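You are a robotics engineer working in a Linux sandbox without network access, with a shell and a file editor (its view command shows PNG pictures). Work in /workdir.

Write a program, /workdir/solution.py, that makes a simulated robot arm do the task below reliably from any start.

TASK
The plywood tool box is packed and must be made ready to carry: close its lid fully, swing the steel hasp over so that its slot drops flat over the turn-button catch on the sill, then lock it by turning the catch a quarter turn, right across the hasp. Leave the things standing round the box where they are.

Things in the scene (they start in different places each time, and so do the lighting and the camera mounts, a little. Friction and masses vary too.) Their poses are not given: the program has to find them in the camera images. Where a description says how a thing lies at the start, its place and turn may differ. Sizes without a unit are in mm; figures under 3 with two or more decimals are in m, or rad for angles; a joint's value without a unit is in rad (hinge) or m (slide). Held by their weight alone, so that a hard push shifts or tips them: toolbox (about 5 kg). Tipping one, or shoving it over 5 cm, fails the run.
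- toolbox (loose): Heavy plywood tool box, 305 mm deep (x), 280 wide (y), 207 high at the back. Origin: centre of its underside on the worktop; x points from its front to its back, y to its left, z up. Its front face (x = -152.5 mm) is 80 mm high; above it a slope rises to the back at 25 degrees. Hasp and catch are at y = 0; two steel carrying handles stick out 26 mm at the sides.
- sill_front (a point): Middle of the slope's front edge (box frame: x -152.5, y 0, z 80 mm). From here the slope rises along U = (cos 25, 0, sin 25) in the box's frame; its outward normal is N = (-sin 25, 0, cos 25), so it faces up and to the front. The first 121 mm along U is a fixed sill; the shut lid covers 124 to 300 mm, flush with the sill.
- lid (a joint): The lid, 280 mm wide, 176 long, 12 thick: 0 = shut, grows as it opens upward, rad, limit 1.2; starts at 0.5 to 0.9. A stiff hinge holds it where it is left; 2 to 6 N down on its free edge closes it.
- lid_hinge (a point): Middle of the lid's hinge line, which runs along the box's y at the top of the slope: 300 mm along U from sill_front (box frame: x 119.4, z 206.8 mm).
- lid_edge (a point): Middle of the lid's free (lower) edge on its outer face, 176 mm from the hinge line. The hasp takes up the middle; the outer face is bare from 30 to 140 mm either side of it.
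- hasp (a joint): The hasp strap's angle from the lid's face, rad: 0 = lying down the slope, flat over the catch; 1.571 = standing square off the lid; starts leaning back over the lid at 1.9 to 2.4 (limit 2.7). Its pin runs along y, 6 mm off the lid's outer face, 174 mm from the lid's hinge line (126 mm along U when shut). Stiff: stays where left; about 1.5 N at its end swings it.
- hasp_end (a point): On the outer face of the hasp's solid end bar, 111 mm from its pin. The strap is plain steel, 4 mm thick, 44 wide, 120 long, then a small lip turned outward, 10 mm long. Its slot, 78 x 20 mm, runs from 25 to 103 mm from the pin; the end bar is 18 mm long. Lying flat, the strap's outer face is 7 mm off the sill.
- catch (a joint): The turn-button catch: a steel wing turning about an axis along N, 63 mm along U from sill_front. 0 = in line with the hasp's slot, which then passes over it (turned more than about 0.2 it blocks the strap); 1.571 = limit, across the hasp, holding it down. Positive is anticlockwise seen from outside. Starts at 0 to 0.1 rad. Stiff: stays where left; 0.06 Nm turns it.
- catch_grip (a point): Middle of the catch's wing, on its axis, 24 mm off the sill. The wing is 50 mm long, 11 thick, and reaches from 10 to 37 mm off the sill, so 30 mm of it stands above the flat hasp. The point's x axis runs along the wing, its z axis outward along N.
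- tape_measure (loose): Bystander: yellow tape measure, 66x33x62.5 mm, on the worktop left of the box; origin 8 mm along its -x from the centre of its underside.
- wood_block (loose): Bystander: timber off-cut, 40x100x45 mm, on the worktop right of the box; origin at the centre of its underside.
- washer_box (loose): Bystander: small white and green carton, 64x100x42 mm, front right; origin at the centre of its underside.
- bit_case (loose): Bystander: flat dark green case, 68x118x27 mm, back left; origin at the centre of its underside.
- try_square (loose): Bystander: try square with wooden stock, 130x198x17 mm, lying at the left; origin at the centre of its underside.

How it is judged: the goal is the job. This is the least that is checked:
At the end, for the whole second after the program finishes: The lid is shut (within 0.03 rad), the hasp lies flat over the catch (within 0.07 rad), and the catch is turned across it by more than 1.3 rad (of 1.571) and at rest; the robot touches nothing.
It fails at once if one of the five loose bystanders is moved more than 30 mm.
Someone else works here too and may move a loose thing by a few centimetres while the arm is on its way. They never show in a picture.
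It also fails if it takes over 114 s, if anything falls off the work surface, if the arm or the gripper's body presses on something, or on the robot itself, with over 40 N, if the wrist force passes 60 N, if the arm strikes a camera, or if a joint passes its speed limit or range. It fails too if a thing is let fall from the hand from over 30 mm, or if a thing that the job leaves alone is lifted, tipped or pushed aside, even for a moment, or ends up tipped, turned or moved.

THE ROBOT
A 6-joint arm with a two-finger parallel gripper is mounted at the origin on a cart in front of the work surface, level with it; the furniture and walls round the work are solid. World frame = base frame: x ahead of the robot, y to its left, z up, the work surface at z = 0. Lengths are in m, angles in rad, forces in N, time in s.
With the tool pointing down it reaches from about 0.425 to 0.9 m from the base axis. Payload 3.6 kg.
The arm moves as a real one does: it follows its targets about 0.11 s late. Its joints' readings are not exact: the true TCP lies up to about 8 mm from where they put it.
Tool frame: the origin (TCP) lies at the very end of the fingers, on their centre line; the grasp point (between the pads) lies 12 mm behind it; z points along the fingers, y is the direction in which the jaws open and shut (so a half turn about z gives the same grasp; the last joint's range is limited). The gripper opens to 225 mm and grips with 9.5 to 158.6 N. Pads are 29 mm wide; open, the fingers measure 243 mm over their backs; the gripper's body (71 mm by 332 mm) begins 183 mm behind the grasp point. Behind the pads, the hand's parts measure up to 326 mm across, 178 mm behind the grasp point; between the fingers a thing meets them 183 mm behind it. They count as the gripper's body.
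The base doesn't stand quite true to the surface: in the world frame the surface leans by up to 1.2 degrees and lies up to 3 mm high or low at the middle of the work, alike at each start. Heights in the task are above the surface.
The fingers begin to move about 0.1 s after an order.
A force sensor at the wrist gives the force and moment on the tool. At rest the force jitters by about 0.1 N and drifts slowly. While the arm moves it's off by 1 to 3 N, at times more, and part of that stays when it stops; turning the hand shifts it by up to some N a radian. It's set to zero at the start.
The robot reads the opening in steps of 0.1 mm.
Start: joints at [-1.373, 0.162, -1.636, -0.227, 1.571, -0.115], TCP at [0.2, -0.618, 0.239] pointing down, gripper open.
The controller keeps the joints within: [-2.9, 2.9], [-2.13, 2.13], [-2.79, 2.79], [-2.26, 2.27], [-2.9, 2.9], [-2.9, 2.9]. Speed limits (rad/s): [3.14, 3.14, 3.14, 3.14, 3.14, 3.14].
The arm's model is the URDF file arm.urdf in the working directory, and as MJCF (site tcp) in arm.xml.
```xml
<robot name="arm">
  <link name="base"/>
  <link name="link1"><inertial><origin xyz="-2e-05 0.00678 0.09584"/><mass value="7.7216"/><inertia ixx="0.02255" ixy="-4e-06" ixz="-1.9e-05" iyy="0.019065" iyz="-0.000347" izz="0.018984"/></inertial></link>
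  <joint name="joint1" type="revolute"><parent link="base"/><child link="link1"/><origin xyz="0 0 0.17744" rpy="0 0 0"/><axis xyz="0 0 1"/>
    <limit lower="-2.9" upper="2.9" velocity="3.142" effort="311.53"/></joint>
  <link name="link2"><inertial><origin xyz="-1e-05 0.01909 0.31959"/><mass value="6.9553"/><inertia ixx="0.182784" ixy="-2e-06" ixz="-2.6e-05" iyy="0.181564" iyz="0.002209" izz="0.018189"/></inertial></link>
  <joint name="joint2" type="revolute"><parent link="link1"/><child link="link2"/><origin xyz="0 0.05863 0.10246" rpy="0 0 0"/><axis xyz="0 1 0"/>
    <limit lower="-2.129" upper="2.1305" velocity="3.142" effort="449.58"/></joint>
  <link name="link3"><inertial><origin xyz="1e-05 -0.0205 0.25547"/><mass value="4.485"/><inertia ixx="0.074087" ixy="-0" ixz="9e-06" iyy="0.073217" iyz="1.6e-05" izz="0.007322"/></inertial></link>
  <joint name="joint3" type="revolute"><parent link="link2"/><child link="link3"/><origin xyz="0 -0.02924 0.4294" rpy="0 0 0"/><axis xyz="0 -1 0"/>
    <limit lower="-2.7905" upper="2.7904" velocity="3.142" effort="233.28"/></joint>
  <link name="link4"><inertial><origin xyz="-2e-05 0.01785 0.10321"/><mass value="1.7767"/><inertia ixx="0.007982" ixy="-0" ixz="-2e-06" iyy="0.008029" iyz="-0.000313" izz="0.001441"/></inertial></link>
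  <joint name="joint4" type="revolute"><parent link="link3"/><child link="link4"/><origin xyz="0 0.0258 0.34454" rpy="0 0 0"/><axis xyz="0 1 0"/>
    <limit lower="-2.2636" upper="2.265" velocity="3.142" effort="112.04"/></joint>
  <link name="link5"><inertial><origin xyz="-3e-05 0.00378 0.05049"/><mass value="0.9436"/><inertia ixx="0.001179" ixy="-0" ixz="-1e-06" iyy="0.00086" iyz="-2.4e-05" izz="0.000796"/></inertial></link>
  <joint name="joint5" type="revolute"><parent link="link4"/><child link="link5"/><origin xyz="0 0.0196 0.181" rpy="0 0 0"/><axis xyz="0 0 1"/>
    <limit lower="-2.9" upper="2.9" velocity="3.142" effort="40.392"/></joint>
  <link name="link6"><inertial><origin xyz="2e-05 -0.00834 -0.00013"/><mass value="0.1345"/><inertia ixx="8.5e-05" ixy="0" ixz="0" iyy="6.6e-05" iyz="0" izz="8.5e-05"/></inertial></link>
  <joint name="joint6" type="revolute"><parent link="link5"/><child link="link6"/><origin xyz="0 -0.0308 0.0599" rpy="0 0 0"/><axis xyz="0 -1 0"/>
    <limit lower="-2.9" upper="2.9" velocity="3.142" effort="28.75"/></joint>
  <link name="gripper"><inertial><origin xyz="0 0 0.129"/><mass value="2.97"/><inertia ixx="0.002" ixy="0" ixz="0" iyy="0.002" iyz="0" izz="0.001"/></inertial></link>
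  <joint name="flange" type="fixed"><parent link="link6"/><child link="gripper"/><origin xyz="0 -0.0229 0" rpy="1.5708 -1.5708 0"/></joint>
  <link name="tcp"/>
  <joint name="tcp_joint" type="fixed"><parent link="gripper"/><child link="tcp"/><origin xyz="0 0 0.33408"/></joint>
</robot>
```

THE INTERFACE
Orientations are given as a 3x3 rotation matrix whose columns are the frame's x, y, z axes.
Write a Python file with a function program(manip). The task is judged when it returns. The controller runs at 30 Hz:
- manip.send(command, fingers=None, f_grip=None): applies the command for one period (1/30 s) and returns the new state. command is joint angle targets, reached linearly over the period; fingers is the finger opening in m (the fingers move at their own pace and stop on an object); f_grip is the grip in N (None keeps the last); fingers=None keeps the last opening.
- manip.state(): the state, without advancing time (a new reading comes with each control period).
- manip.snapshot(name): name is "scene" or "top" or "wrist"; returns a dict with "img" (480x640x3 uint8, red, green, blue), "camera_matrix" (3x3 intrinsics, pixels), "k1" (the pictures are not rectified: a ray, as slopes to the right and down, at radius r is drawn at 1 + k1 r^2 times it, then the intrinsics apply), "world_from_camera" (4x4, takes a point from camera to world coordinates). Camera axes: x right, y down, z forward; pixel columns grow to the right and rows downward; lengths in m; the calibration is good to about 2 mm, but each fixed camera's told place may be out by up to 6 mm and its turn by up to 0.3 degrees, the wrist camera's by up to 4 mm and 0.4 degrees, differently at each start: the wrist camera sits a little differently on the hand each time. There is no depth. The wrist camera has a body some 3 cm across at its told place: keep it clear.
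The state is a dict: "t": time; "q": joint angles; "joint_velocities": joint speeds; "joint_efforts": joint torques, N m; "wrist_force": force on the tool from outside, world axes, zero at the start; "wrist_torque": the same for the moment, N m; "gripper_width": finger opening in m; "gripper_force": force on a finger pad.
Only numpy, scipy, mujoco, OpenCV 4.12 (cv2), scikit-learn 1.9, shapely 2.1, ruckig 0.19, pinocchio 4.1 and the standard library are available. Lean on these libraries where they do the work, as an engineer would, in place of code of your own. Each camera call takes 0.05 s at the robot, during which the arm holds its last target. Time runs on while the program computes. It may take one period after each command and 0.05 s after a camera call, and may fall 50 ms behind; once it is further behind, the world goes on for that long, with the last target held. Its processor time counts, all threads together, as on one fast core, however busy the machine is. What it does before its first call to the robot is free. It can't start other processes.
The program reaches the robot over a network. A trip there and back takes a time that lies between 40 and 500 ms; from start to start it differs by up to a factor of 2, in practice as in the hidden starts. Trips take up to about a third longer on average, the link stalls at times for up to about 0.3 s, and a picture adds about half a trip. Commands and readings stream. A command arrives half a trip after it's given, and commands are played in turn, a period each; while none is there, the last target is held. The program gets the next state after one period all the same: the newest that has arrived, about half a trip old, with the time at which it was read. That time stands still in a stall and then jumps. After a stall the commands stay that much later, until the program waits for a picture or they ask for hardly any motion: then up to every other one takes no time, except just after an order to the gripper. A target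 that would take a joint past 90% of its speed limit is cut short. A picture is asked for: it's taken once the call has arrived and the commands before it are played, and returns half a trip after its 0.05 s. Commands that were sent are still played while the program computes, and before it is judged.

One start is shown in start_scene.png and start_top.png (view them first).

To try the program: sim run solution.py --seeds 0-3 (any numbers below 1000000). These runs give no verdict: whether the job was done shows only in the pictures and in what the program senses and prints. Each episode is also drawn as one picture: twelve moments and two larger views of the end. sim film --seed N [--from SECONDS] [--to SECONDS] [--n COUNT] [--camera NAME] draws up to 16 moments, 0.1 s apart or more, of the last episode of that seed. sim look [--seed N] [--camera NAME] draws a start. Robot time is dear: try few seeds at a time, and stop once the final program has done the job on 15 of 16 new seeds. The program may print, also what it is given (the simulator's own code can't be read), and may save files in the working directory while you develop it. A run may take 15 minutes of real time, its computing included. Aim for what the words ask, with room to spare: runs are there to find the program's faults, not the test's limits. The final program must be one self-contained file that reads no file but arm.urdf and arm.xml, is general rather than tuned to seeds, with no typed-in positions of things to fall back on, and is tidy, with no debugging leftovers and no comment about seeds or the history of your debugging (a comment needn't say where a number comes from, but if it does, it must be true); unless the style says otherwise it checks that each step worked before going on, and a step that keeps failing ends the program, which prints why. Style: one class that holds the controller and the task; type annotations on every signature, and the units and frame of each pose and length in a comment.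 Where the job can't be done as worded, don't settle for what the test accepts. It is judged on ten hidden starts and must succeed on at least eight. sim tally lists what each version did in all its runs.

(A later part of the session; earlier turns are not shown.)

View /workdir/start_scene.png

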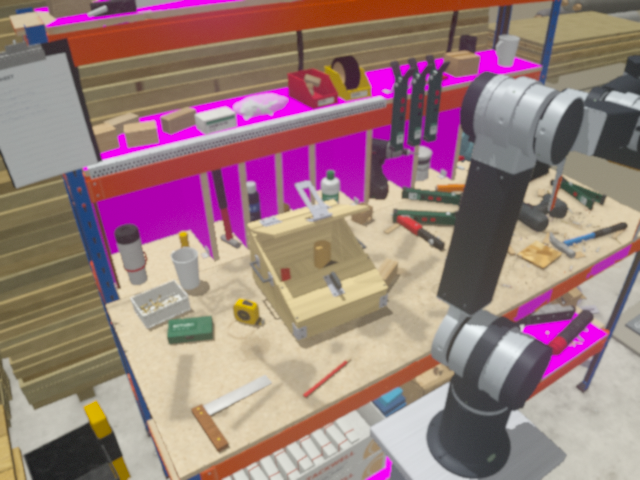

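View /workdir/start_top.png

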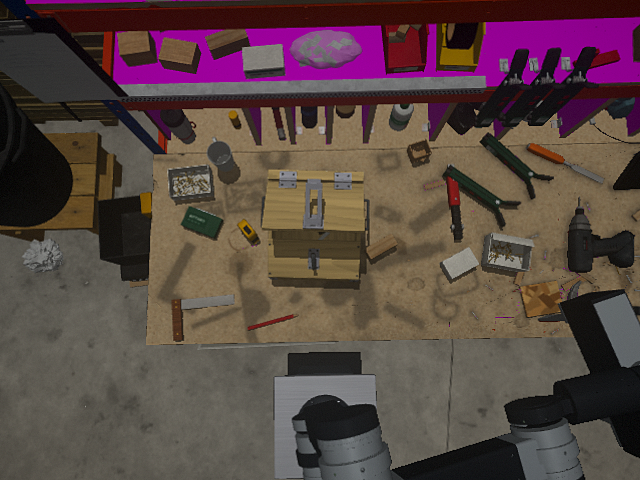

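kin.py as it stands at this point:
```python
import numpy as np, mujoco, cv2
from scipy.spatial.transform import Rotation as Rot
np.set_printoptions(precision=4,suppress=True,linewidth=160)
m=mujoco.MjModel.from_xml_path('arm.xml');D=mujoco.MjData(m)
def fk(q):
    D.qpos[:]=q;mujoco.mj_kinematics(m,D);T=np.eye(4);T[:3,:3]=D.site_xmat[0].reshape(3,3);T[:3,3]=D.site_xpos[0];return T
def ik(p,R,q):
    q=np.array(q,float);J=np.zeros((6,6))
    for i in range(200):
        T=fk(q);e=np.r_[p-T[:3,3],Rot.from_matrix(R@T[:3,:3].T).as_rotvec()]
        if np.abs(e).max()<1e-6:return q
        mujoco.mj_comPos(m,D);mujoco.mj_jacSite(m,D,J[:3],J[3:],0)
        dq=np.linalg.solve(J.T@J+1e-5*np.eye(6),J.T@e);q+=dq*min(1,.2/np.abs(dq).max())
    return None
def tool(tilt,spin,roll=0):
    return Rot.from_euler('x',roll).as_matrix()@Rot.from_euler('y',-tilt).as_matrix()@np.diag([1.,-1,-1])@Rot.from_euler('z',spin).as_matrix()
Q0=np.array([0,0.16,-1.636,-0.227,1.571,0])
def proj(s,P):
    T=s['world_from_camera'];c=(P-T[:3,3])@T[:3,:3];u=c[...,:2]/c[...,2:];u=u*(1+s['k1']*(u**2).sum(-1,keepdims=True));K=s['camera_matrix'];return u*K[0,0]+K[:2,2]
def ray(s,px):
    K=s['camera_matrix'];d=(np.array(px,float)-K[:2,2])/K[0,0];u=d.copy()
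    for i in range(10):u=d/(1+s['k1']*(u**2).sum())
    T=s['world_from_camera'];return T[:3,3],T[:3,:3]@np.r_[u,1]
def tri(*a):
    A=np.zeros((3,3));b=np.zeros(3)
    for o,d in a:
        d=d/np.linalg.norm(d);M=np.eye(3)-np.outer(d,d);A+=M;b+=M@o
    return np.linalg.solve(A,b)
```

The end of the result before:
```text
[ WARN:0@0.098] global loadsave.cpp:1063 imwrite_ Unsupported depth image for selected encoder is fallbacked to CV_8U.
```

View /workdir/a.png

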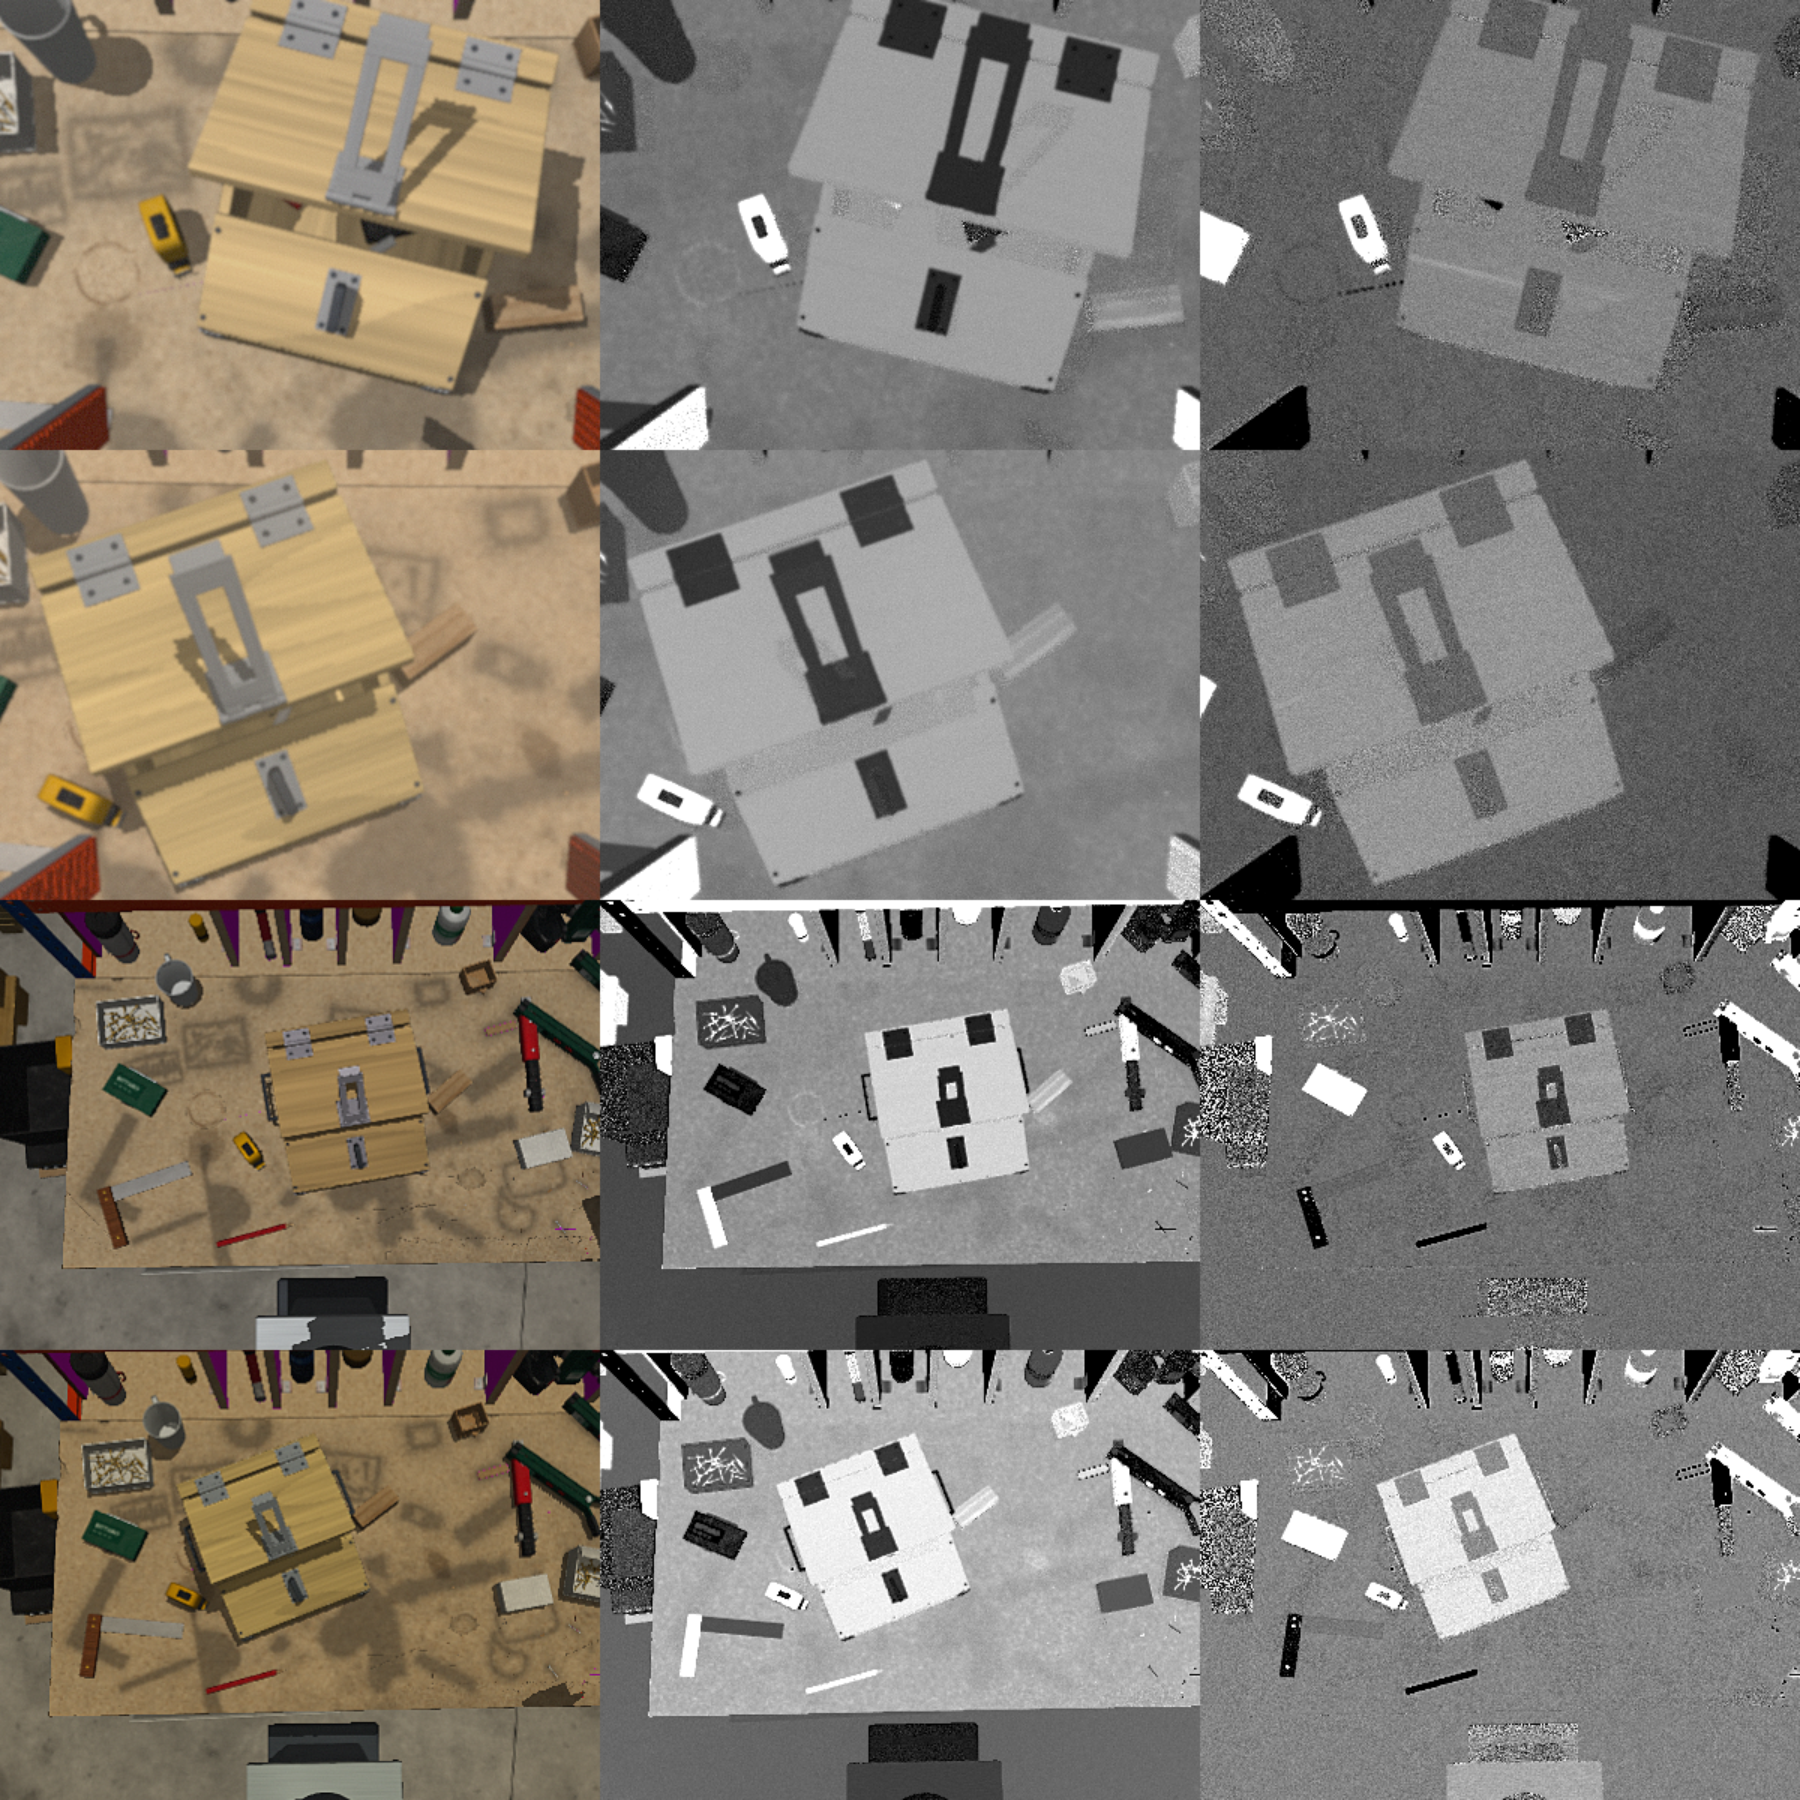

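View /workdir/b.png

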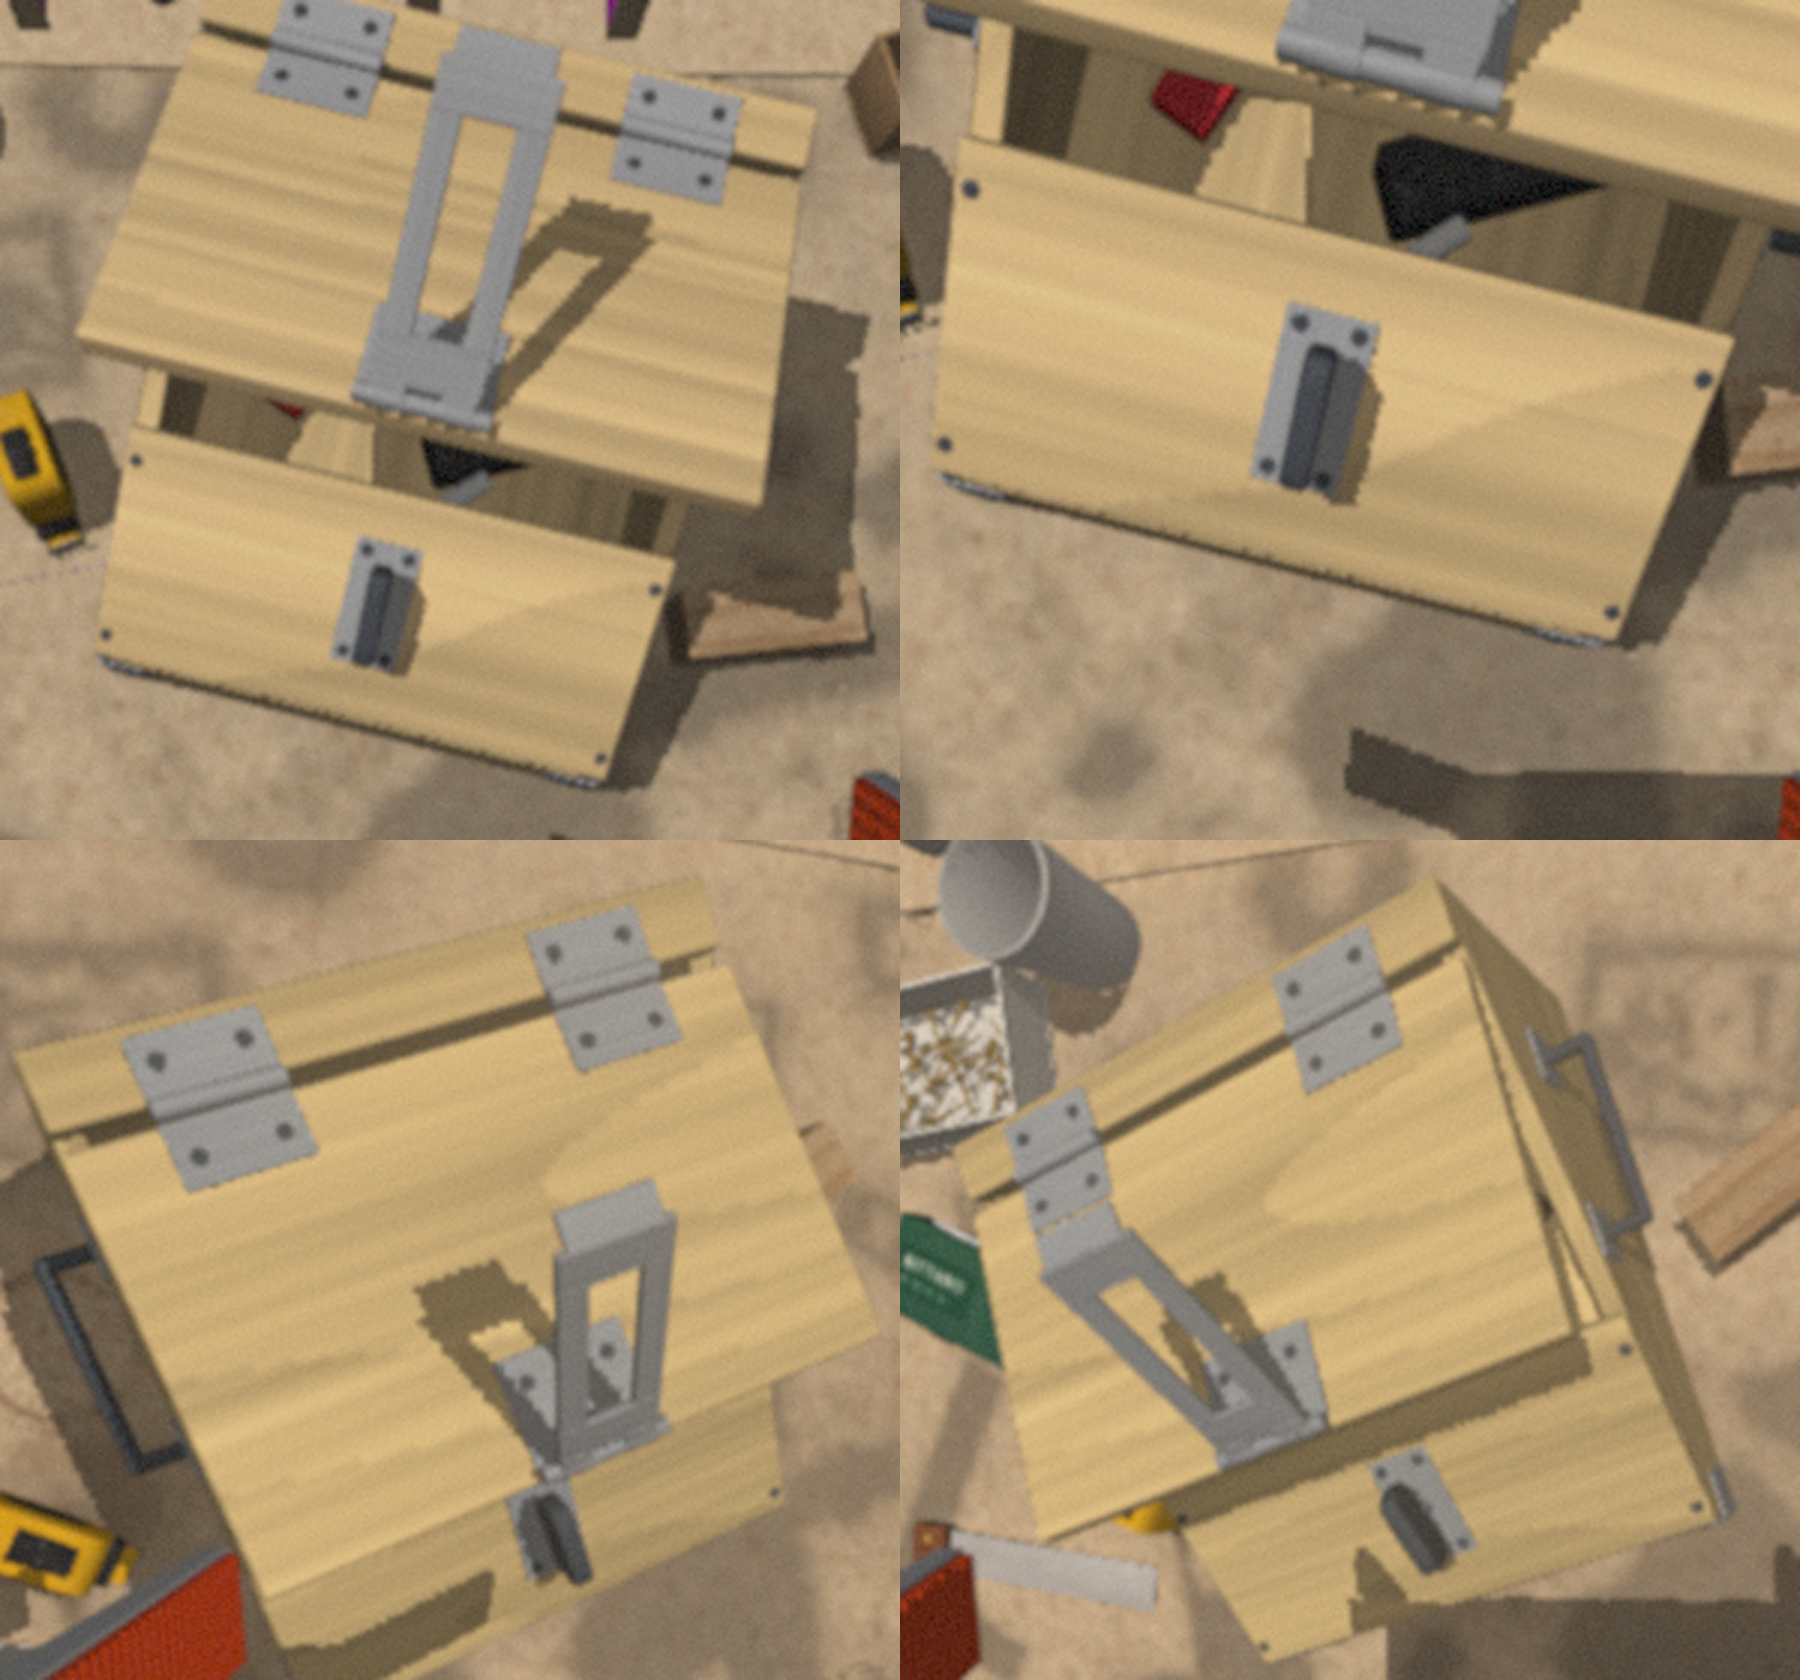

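```bash
cd /workdir; python -c "
import mujoco;print(mujoco.__version__, mujoco.mj_multiRay.__doc__)
import scipy;print(scipy.__version__)"
cat > solution.py <<'E'
"""Shut the tool box's lid, swing the hasp over the catch and turn the catch across it.

Lengths are in m, angles in rad, forces in N, times in s. A pose is a 4x4 matrix. Frames:
  world  the arm's base, as the joint readings place it
  box    centre of the underside, x to the back, y to the left, z up
  slope  at sill_front, x up the slope (U), y to the left, z its outward normal (N)
  lid    on the hinge line, the slope's axes when shut; the lid lies along -x
  hasp   on the pin, the slope's axes when flat; the strap lies along -x
  tool   at the fingertips, z along the fingers, y along the jaws' travel, x to the camera
"""
from typing import Any, Callable

import cv2
import mujoco
import numpy as np
from scipy.ndimage import map_coordinates
from scipy.optimize import least_squares
from scipy.spatial.transform import Rotation

Array = np.ndarray
View = dict[str, Any]  # a snapshot, with the colour channels derived from it

# What the cameras should see. A geom's group is its material. The hand's grey parts are
# oversized, as they only serve to blank out what they hide.
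BENCH, WOOD, STEEL, PAD, HAND = range(5)
SCENE = """
<mujoco><compiler angle="radian"/><default><geom type="box"/></default><worldbody>
<body name="box">
  <joint type="slide" axis="1 0 0"/><joint type="slide" axis="0 1 0"/>
  <joint type="slide" axis="0 0 1"/>
  <joint axis="0 0 1"/><joint axis="0 1 0"/><joint axis="1 0 0"/>
  <geom group="0" pos="0 0 -.001" size=".26 .25 .001"/>
  <geom group="1" pos="0 0 .04" size=".1525 .14 .04"/>
  <geom group="1" pos=".076 0 .07" size=".076 .14 .07"/>
  <geom name="ridge" group="1" pos=".136 0 .1034" size=".0165 .14 .1034"/>
  <geom name="hl" group="2" pos=".133 .08 .2078" size=".0135 .025 .001"/>
  <geom name="hr" group="2" pos=".133 -.08 .2078" size=".0135 .025 .001"/>
  <body name="slope" pos="-.1525 0 .08" euler="0 -.43633 0">
    <geom group="1" pos=".0605 0 -.006" size=".0605 .14 .006"/>
    <geom group="1" pos=".15 0 -.042" size=".145 .14 .03"/>
    <geom name="cp" group="2" pos=".063 0 .001" size=".032 .017 .001"/>
    <body name="lid" pos=".3 0 0">
      <joint axis="0 1 0"/>
      <geom group="1" pos="-.088 0 -.006" size=".088 .14 .006"/>
      <geom name="ll" group="2" pos="-.0135 .08 .001" size=".0135 .025 .001"/>
      <geom name="lr" group="2" pos="-.0135 -.08 .001" size=".0135 .025 .001"/>
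      <geom name="hp" group="2" pos="-.154 0 .001" size=".02 .026 .001"/>
      <geom name="pin" group="2" pos="-.174 0 .006" size=".004 .026 .004"/>
      <body name="hasp" pos="-.174 0 .006">
        <joint axis="0 1 0"/>
        <geom group="2" pos="-.0125 0 -.001" size=".0125 .022 .002"/>
        <geom group="2" pos="-.064 .016 -.001" size=".039 .006 .002"/>
        <geom group="2" pos="-.064 -.016 -.001" size=".039 .006 .002"/>
        <geom group="2" pos="-.112 0 -.001" size=".009 .022 .002"/>
        <geom name="lip" group="2" pos="-.125 0 .002" size=".006 .019 .002" euler="0 .6 0"/>
      </body>
    </body>
    <body name="catch" pos=".063 0 0">
      <joint axis="0 0 1"/>
      <geom name="wing" group="2" pos="0 0 .0235" size=".025 .0055 .0135"/>
    </body>
  </body>
</body>
<body name="hand" mocap="true">
  <geom group="4" pos="0 0 -.235" size=".042 .2 .062"/>
  <body><joint type="slide" axis="0 1 0"/>
    <geom name="pl" group="3" pos="0 .00125 -.04" size=".0145 .00125 .04"/>
    <geom group="4" pos="0 .008 -.04" size=".018 .012 .044"/>
    <geom group="4" pos="0 .011 -.13" size=".021 .014 .055"/>
  </body>
  <body><joint type="slide" axis="0 -1 0"/>
    <geom name="pr" group="3" pos="0 -.00125 -.04" size=".0145 .00125 .04"/>
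    <geom group="4" pos="0 -.008 -.04" size=".018 .012 .044"/>
    <geom group="4" pos="0 -.011 -.13" size=".021 .014 .055"/>
  </body>
</body>
</worldbody></mujoco>"""
BOX_GROUPS, ALL_GROUPS, PAD_GROUPS = (1, 1, 1, 0, 0, 0), (1, 1, 1, 1, 1, 0), (0, 0, 0, 1, 0, 0)
LEVEL = np.array([0.65, 1.0, 0.0, 1.0, np.nan, 0.65])  # each material's colour; the last is a miss

# The estimate: the box's place and turn in the world, its three joints, and the wrist
# camera's shift and turn from its told pose, in the camera's own axes.
X, Y, Z, YAW, PITCH, ROLL, LID, HASP, CATCH = range(9)
MOUNT = slice(9, 15)
BOX_SPREAD = np.array([0.05, 0.05, 0.006, 0.3, 0.012, 0.012, 0.3, 0.3] + [0.0] * 7)
MOUNT_SPREAD = np.array([0.0] * 9 + [0.003] * 3 + [0.005] * 3)

PERIOD = 1 / 30


def pose(position: Array, rotation: Array) -> Array:
    """Pose from a position (m) and a 3x3 rotation, both in the same frame."""
    matrix = np.eye(4)
    matrix[:3, :3], matrix[:3, 3] = rotation, position
    return matrix


def turn(axis: str, angle: float) -> Array:
    """3x3 rotation by angle (rad) about the axis "x", "y" or "z"."""
    return Rotation.from_euler(axis, angle).as_matrix()


def sample(channel: Array, pixels: Array) -> Array:
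    """An image channel's values at pixels (..., 2: column, row)."""
    return map_coordinates(channel, [pixels[..., 1], pixels[..., 0]], order=1, mode="nearest")


def correlation(values: Array, expected: Array) -> Array:
    """Normalised correlation of each row of values with expected."""
    values = values - values.mean(-1, keepdims=True)
    expected = expected - expected.mean()
    return values @ expected / (np.linalg.norm(values, axis=-1) * np.linalg.norm(expected) + 1e-9)


class ToolboxLocker:
    """The arm's controller, the box's tracker and the task."""

    def __init__(self, manip: Any) -> None:
        self.manip = manip
        self.arm = mujoco.MjModel.from_xml_path("arm.xml")
        self.arm_data = mujoco.MjData(self.arm)
        self.scene = mujoco.MjModel.from_xml_string(SCENE)
        self.scene_data = mujoco.MjData(self.scene)
        self.material = np.append(self.scene.geom_group, -1)  # by geom; -1 is a miss
        self.edge_geom, self.edge_point, self.edge_direction = self._sample_edges()
        self.estimate = np.zeros(15)

    # ---- the model of the scene ----

    def _sample_edges(self) -> tuple[Array, Array, Array]:
        """Points (m) and directions along the edges of the geoms, each in its geom's frame."""
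        geoms, points, directions = [], [], []
        for geom, half in enumerate(self.scene.geom_size):
            material = self.material[geom]
            if material in (BENCH, HAND):
                continue
            spacing = 0.008 if material == WOOD else 0.004
            for axis in range(3):
                count = int(2 * half[axis] / spacing)
                for signs in ((1, 1), (1, -1), (-1, 1), (-1, -1)):
                    for along in np.linspace(-1, 1, count + 2)[1:-1]:
                        geoms.append(geom)
                        points.append(half * np.roll((along, *signs), axis))
                        directions.append(np.eye(3)[axis])
        return np.array(geoms), np.array(points), np.array(directions)

    def _place(self, estimate: Array) -> None:
        """Put the model's box and joints where estimate has them."""
        self.scene_data.qpos[:9] = estimate[:9]
        mujoco.mj_kinematics(self.scene, self.scene_data)

    def _in_world(self, geoms: Array, points: Array) -> Array:
        """Points (m) in their geoms' frames, taken to the world frame."""
        rotations = self.scene_data.geom_xmat[geoms].reshape(-1, 3, 3)
        return self.scene_data.geom_xpos[geoms] + np.einsum("nij,nj->ni", rotations, points)

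    def _camera(self, view: View, estimate: Array) -> Array:
        """The camera's pose in the world frame, corrected for its mount if on the wrist."""
        if not view["on_wrist"]:
            return view["world_from_camera"]
        shift, rotation = np.split(estimate[MOUNT], 2)
        return view["world_from_camera"] @ pose(shift, Rotation.from_rotvec(rotation).as_matrix())

    def _project(self, view: View, estimate: Array, points: Array) -> Array:
        """Pixels (column, row) of points (m, world frame)."""
        camera = self._camera(view, estimate)
        local = (points - camera[:3, 3]) @ camera[:3, :3]
        slopes = local[..., :2] / local[..., 2:]
        slopes *= 1 + view["k1"] * (slopes[..., :1] ** 2 + slopes[..., 1:] ** 2)
        return slopes * np.diag(view["camera_matrix"])[:2] + view["camera_matrix"][:2, 2]

    def _cast(self, view: View, estimate: Array, pixels: Array,
              groups: tuple[int, ...]) -> tuple[Array, Array]:
        """The model's geom seen at each pixel, and the point hit (m, world frame)."""
        self._place(estimate)
        camera = self._camera(view, estimate)
        slopes = cv2.undistortPoints(pixels[:, None].astype(float), view["camera_matrix"],
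                                     np.array([view["k1"], 0, 0, 0]))[:, 0]
        rays = np.c_[slopes, np.ones(len(slopes))] @ camera[:3, :3].T
        rays /= np.linalg.norm(rays, axis=1, keepdims=True)
        geoms, ranges = np.zeros(len(rays), np.int32), np.zeros(len(rays))
        mujoco.mj_multiRay(self.scene, self.scene_data, camera[:3, 3].copy(), rays.ravel(),
                           np.array(groups, np.uint8), True, -1, geoms, ranges, None,
                           len(rays), 10.0)
        return geoms, camera[:3, 3] + rays * ranges[:, None]

    # ---- fitting the model to a picture ----

    def _prepare(self, view: View, on_wrist: bool, hand: Array, opening: float) -> View:
        """Add the colour channels to a snapshot, and put the model's hand at hand (world pose).

        Ratios of colours are blind to shadows: in "yellow", plywood is high, the bench lower
        and steel lowest; in "red" the pads stand out.
        """
        red, green, blue = cv2.split(np.log(cv2.GaussianBlur(
            view["img"].astype(np.float32), (0, 0), 0.7) + 4))
        self.scene_data.mocap_pos[0] = hand[:3, 3]
        self.scene_data.mocap_quat[0] = Rotation.from_matrix(hand[:3, :3]).as_quat(
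            scalar_first=True)
        self.scene_data.qpos[9:] = opening / 2
        return dict(view, on_wrist=on_wrist, yellow=0.25 * red + 0.75 * green - blue,
                    red=red - green, light=green)

    def _outline(self, view: View, estimate: Array,
                 groups: tuple[int, ...]) -> tuple[Array, Array, Array, Array]:
        """The edge samples that part two materials in this view.

        Returns their indices, pixels, image normals and the step in level along the normal.
        """
        self._place(estimate)
        pixels, ahead = (
            self._project(view, estimate, self._in_world(self.edge_geom, points))
            for points in (self.edge_point, self.edge_point + 1e-4 * self.edge_direction))
        normals = (ahead - pixels)[:, ::-1] * (1, -1)
        normals /= np.linalg.norm(normals, axis=1, keepdims=True)
        index = np.flatnonzero(((pixels > 6) & (pixels < (633, 473))).all(1)
                               & np.array(groups, bool)[self.material[self.edge_geom]])
        pixels, normals = pixels[index], normals[index]
        sides = [self._cast(view, estimate, pixels + offset * normals, groups)[0]
                 for offset in (-0.05, 0.05, -2.5, 2.5)]
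        near, far = (LEVEL[self.material[b]] - LEVEL[self.material[a]]
                     for a, b in (sides[:2], sides[2:]))
        own = (sides[0] == self.edge_geom[index]) != (sides[1] == self.edge_geom[index])
        keep = own & (near != 0) & (near == far)
        return index[keep], pixels[keep], normals[keep], near[keep]

    def _fit(self, view: View, start: Array, spread: Array, channel: str,
             groups: tuple[int, ...]) -> tuple[Array, float]:
        """Pull the model's outline onto the picture's edges, from start with a prior spread.

        Returns the estimate and the share of the outline that then lies on an edge.
        """
        free = np.flatnonzero(spread)
        estimate = start.copy()
        for reach in (12, 8, 5, 3, 3):  # px
            index, pixels, normals, steps = self._outline(view, estimate, groups)
            if len(index) < 40:
                return estimate, 0.0
            offsets = np.arange(-reach - 1, reach + 1.01, 0.25)
            profiles = sample(view[channel], pixels[:, None] + offsets[:, None] * normals[:, None])
            rises = (profiles[:, 8:] - profiles[:, :-8]) * np.sign(steps)[:, None]
            offsets = offsets[4:-4]
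            best = np.argmax(rises * (1 - 0.4 * (offsets / reach) ** 2), axis=1)
            found = rises.max(1) > 0.1 * np.abs(steps)
            goals = np.sum(pixels * normals, 1) + offsets[best]

            def misses(values: Array) -> Array:
                """Distances (px) from the outline to the edges found, for the free values."""
                estimate[free] = values
                self._place(estimate)
                points = self._in_world(self.edge_geom[index], self.edge_point[index])
                return np.sum(self._project(view, estimate, points) * normals, 1) - goals

            def residuals(values: Array) -> Array:
                """The misses with outliers damped, followed by the prior's pull."""
                scale = reach / 5
                damped = scale * np.arcsinh(misses(values)[found] / scale)
                return np.r_[0.5 * damped, (values - start[free]) / spread[free]]

            values = least_squares(residuals, estimate[free], x_scale=spread[free],
                                   method="lm", xtol=1e-4, ftol=1e-3).x
            on_edge = found & (np.abs(misses(values)) < 1.5)
        self.debug = (index, pixels, normals, goals, found, on_edge)
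        return estimate, float(on_edge.mean())

    def _search(self, view: View, start: Array, span: float, yaw_span: float) -> Array:
        """The best match on a grid within span (m, world x and y) and yaw_span of start."""
        grid = np.mgrid[2:640:4, 2:480:4].reshape(2, -1).T
        geoms, points = self._cast(view, start, grid, ALL_GROUPS)
        materials = self.material[geoms]
        colour = view["yellow"][2::4, 2::4].copy()
        colour[(materials >= PAD).reshape(160, 120).T] = np.median(colour)
        colour = cv2.GaussianBlur(colour.clip(*np.percentile(colour, (3, 97))), (0, 0), 0.7)
        geoms, points = self._cast(view, start, grid, BOX_GROUPS)
        materials = self.material[geoms]
        random = np.random.default_rng(0)
        chosen = np.concatenate([random.permutation(np.flatnonzero(materials == material))[:count]
                                 for material, count in ((BENCH, 80), (WOOD, 140), (STEEL, 60))])
        steps = np.arange(-span, span + 1e-6, 0.0125 if span > 0.1 else 0.007)
        shifts = np.stack(np.meshgrid(steps, steps, [0.0]), -1).reshape(-1, 3)
        best, best_score = start.copy(), -np.inf
        for yaw in np.arange(-yaw_span, yaw_span + 1e-6, 0.07):
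            turned = (points[chosen] - start[:3]) @ turn("z", yaw).T + start[:3]
            pixels = self._project(view, start, turned + shifts[:, None])
            values = cv2.remap(colour, ((pixels - 2) / 4).astype(np.float32), None,
                               cv2.INTER_LINEAR, borderMode=cv2.BORDER_REPLICATE)
            scores = correlation(values, LEVEL[materials[chosen]])
            if scores.max() > best_score:
                best_score = scores.max()
                best[:4] = start[:4] + (*shifts[scores.argmax()], yaw)
        return best

    def _sweep(self, view: View, start: Array, joint: int, angles: Array) -> Array:
        """start with one of the box's joints set to the angle that matches the picture best."""
        grid = np.mgrid[2:640:5, 2:480:5].reshape(2, -1).T
        materials = self.material[self._cast(view, start, grid, ALL_GROUPS)[0]]
        grid = grid[(materials >= BENCH) & (materials < PAD)]
        colour = sample(view["yellow"], grid)
        colour = colour.clip(*np.percentile(colour, (1, 90)))
        candidates = np.tile(start, (len(angles), 1))
        candidates[:, joint] = angles
        scores = [correlation(colour, LEVEL[self.material[self._cast(view, c, grid, BOX_GROUPS)[0]]])
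                  for c in candidates]
        return candidates[np.argmax(scores)]
E
cat > off.py <<'E'
import pickle,glob,time,sys
from solution import *
import kin
def draw(L,v,e,groups=ALL_GROUPS,z=2):
    I=cv2.resize(v['img'],None,fx=z,fy=z,interpolation=cv2.INTER_CUBIC)
    idx,p,n,s=L._outline(v,e,groups)
    for a in p: cv2.circle(I,tuple(np.round((a*z+(z-1)/2)*16).astype(int)),16,(0,0,255),-1,cv2.LINE_AA,4)
    return I
def prep(L,s):
    return L._prepare(s,s['name']=='wrist',kin.fk(s['st']['q']),s['st']['gripper_width'])
def acquire(L,v,e,span,ys):
    e=L._search(v,e,span,ys)
    e=L._sweep(v,e,LID,np.arange(0,1.2,.08));e=L._sweep(v,e,HASP,np.arange(0,2.7,.1))
    return L._fit(v,e,BOX_SPREAD,'yellow',ALL_GROUPS)
if __name__=='__main__':
  L=ToolboxLocker(None);ims=[];res=[]
  for f in sorted(glob.glob('data/e_*.pkl')):
    d=pickle.load(open(f,'rb'))
    e=np.zeros(15);e[[X,LID,HASP]]=.65,.7,2.15
    v=prep(L,d[2]);e,q=L._fit(v,e,MOUNT_SPREAD,'red',PAD_GROUPS);print('mount',e[9:],q);ims.append(draw(L,v,e,PAD_GROUPS,1))
    t=time.process_time();v=prep(L,d[0]);e,q=acquire(L,v,e,.25,.84);print(e[:9],q,time.process_time()-t);ims.append(draw(L,v,e,z=1))
    for k in (4,6,7,8,9,10,12):
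        t=time.process_time();v=prep(L,d[k]);e1,q=acquire(L,v,e,.063,.28);print(k,e1[:9],q,time.process_time()-t);res.append((f,k,e1))
        if k in(4,7,9,10):ims.append(draw(L,v,e1,z=1))
  pickle.dump(res,open('data/res.pkl','wb'))
  cv2.imwrite('a.png',np.vstack([np.hstack(ims[i:i+3]) for i in range(0,12,3)])[...,::-1])
E
OMP_NUM_THREADS=1 python off.py
```

View /workdir/a.png

```text
3.10.0 mj_multiRay(m: mujoco._structs.MjModel, d: mujoco._structs.MjData, pnt: typing.Annotated[numpy.typing.NDArray[numpy.float64], "[3, 1]"], vec: typing.Annotated[numpy.typing.NDArray[numpy.float64], "[m, 1]"], geomgroup: typing.Annotated[numpy.typing.NDArray[numpy.uint8], "[6, 1]"] | None, flg_static: bool, bodyexclude: typing.SupportsInt | typing.SupportsIndex, geomid: typing.Annotated[numpy.typing.NDArray[numpy.int32], "[m, 1]", "flags.writeable"], dist: typing.Annotated[numpy.typing.NDArray[numpy.float64], "[m, 1]", "flags.writeable"], normal: typing.Annotated[numpy.typing.NDArray[numpy.float64], "[m, 1]", "flags.writeable"] | None, nray: typing.SupportsInt | typing.SupportsIndex, cutoff: typing.SupportsFloat | typing.SupportsIndex) -> None

Intersect multiple rays emanating from a single point, compute normals if given. Similar semantics to mj_ray, but vec, normal and dist are arrays. Geoms further than cutoff are ignored.

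1.16.1
mount [-0.0012 -0.0034  0.0028  0.0026 -0.0008 -0.0039] 0.5648148148148148
[ 0.6385 -0.0231 -0.0015 -0.2443 -0.0094  0.0184  0.7638  2.2179  0.    ] 0.9544592030360531 0.864670849
4 [ 0.6279 -0.0265 -0.0131 -0.2414  0.0028  0.0136  0.7536  2.2407  0.    ] 0.9176755447941889 0.193938634
6 [ 0.6278 -0.0267 -0.0131 -0.2408  0.0037  0.0128  0.7523  2.2405  0.    ] 0.9218106995884774 0.18305542000000008
7 [ 0.6269 -0.0335 -0.0136 -0.2369  0.0086  0.0051  0.7425  2.2422  0.    ] 0.898876404494382 0.194492522
8 [ 0.6277 -0.0196 -0.0125 -0.2417  0.0067  0.0223  0.7446  2.2578  0.    ] 0.9135021097046413 0.19374108000000012
9 [ 0.631  -0.0262 -0.0161 -0.2409 -0.0086  0.014   0.7757  2.4053  0.    ] 0.9439834024896265 0.19512153099999985
10 [ 0.6292 -0.0251 -0.0113 -0.2407 -0.0048  0.0136  0.7627  0.9988  0.    ] 0.8805970149253731 0.18197770600000007
12 [ 0.6292 -0.0252 -0.0112 -0.2416 -0.0055  0.0137  0.7631  1.0054  0.    ] 0.8844221105527639 0.18430376799999992
mount [ 0.0024 -0.0025  0.0029  0.0019  0.0012  0.0018] 0.5648148148148148
[ 0.5918  0.093  -0.0021  0.3541 -0.0179  0.0211  0.6609  2.075   0.    ] 0.9442508710801394 0.8841925939999999
4 [ 0.5912  0.0827 -0.0102  0.3562 -0.0147  0.0173  0.6305  2.1574  0.    ] 0.9213836477987422 0.17377136199999965
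6 [ 0.59    0.0827 -0.0099  0.3551 -0.0078  0.0199  0.6382  2.1248  0.    ] 0.9451697127937336 0.17892216399999983
7 [ 0.5885  0.0775 -0.0088  0.3575  0.0024  0.0151  0.6248  2.1231  0.    ] 0.9088785046728972 0.20252170300000039
8 [ 0.5891  0.0901 -0.0088  0.3566 -0.0055  0.0304  0.6262  2.1057  0.    ] 0.8916666666666667 0.18861416199999947
9 [ 0.5909  0.0845 -0.012   0.3569 -0.0058  0.0233  0.6376  2.0945  0.    ] 0.9458917835671342 0.1887535859999998
10 [ 0.5896  0.0845 -0.0108  0.3563  0.0052  0.0227  0.6254  2.0879  0.    ] 0.8235294117647058 0.18455052599999977
12 [ 0.5895  0.0844 -0.0109  0.3565  0.005   0.0226  0.6266  2.0911  0.    ] 0.8313725490196079 0.19173079800000004
```

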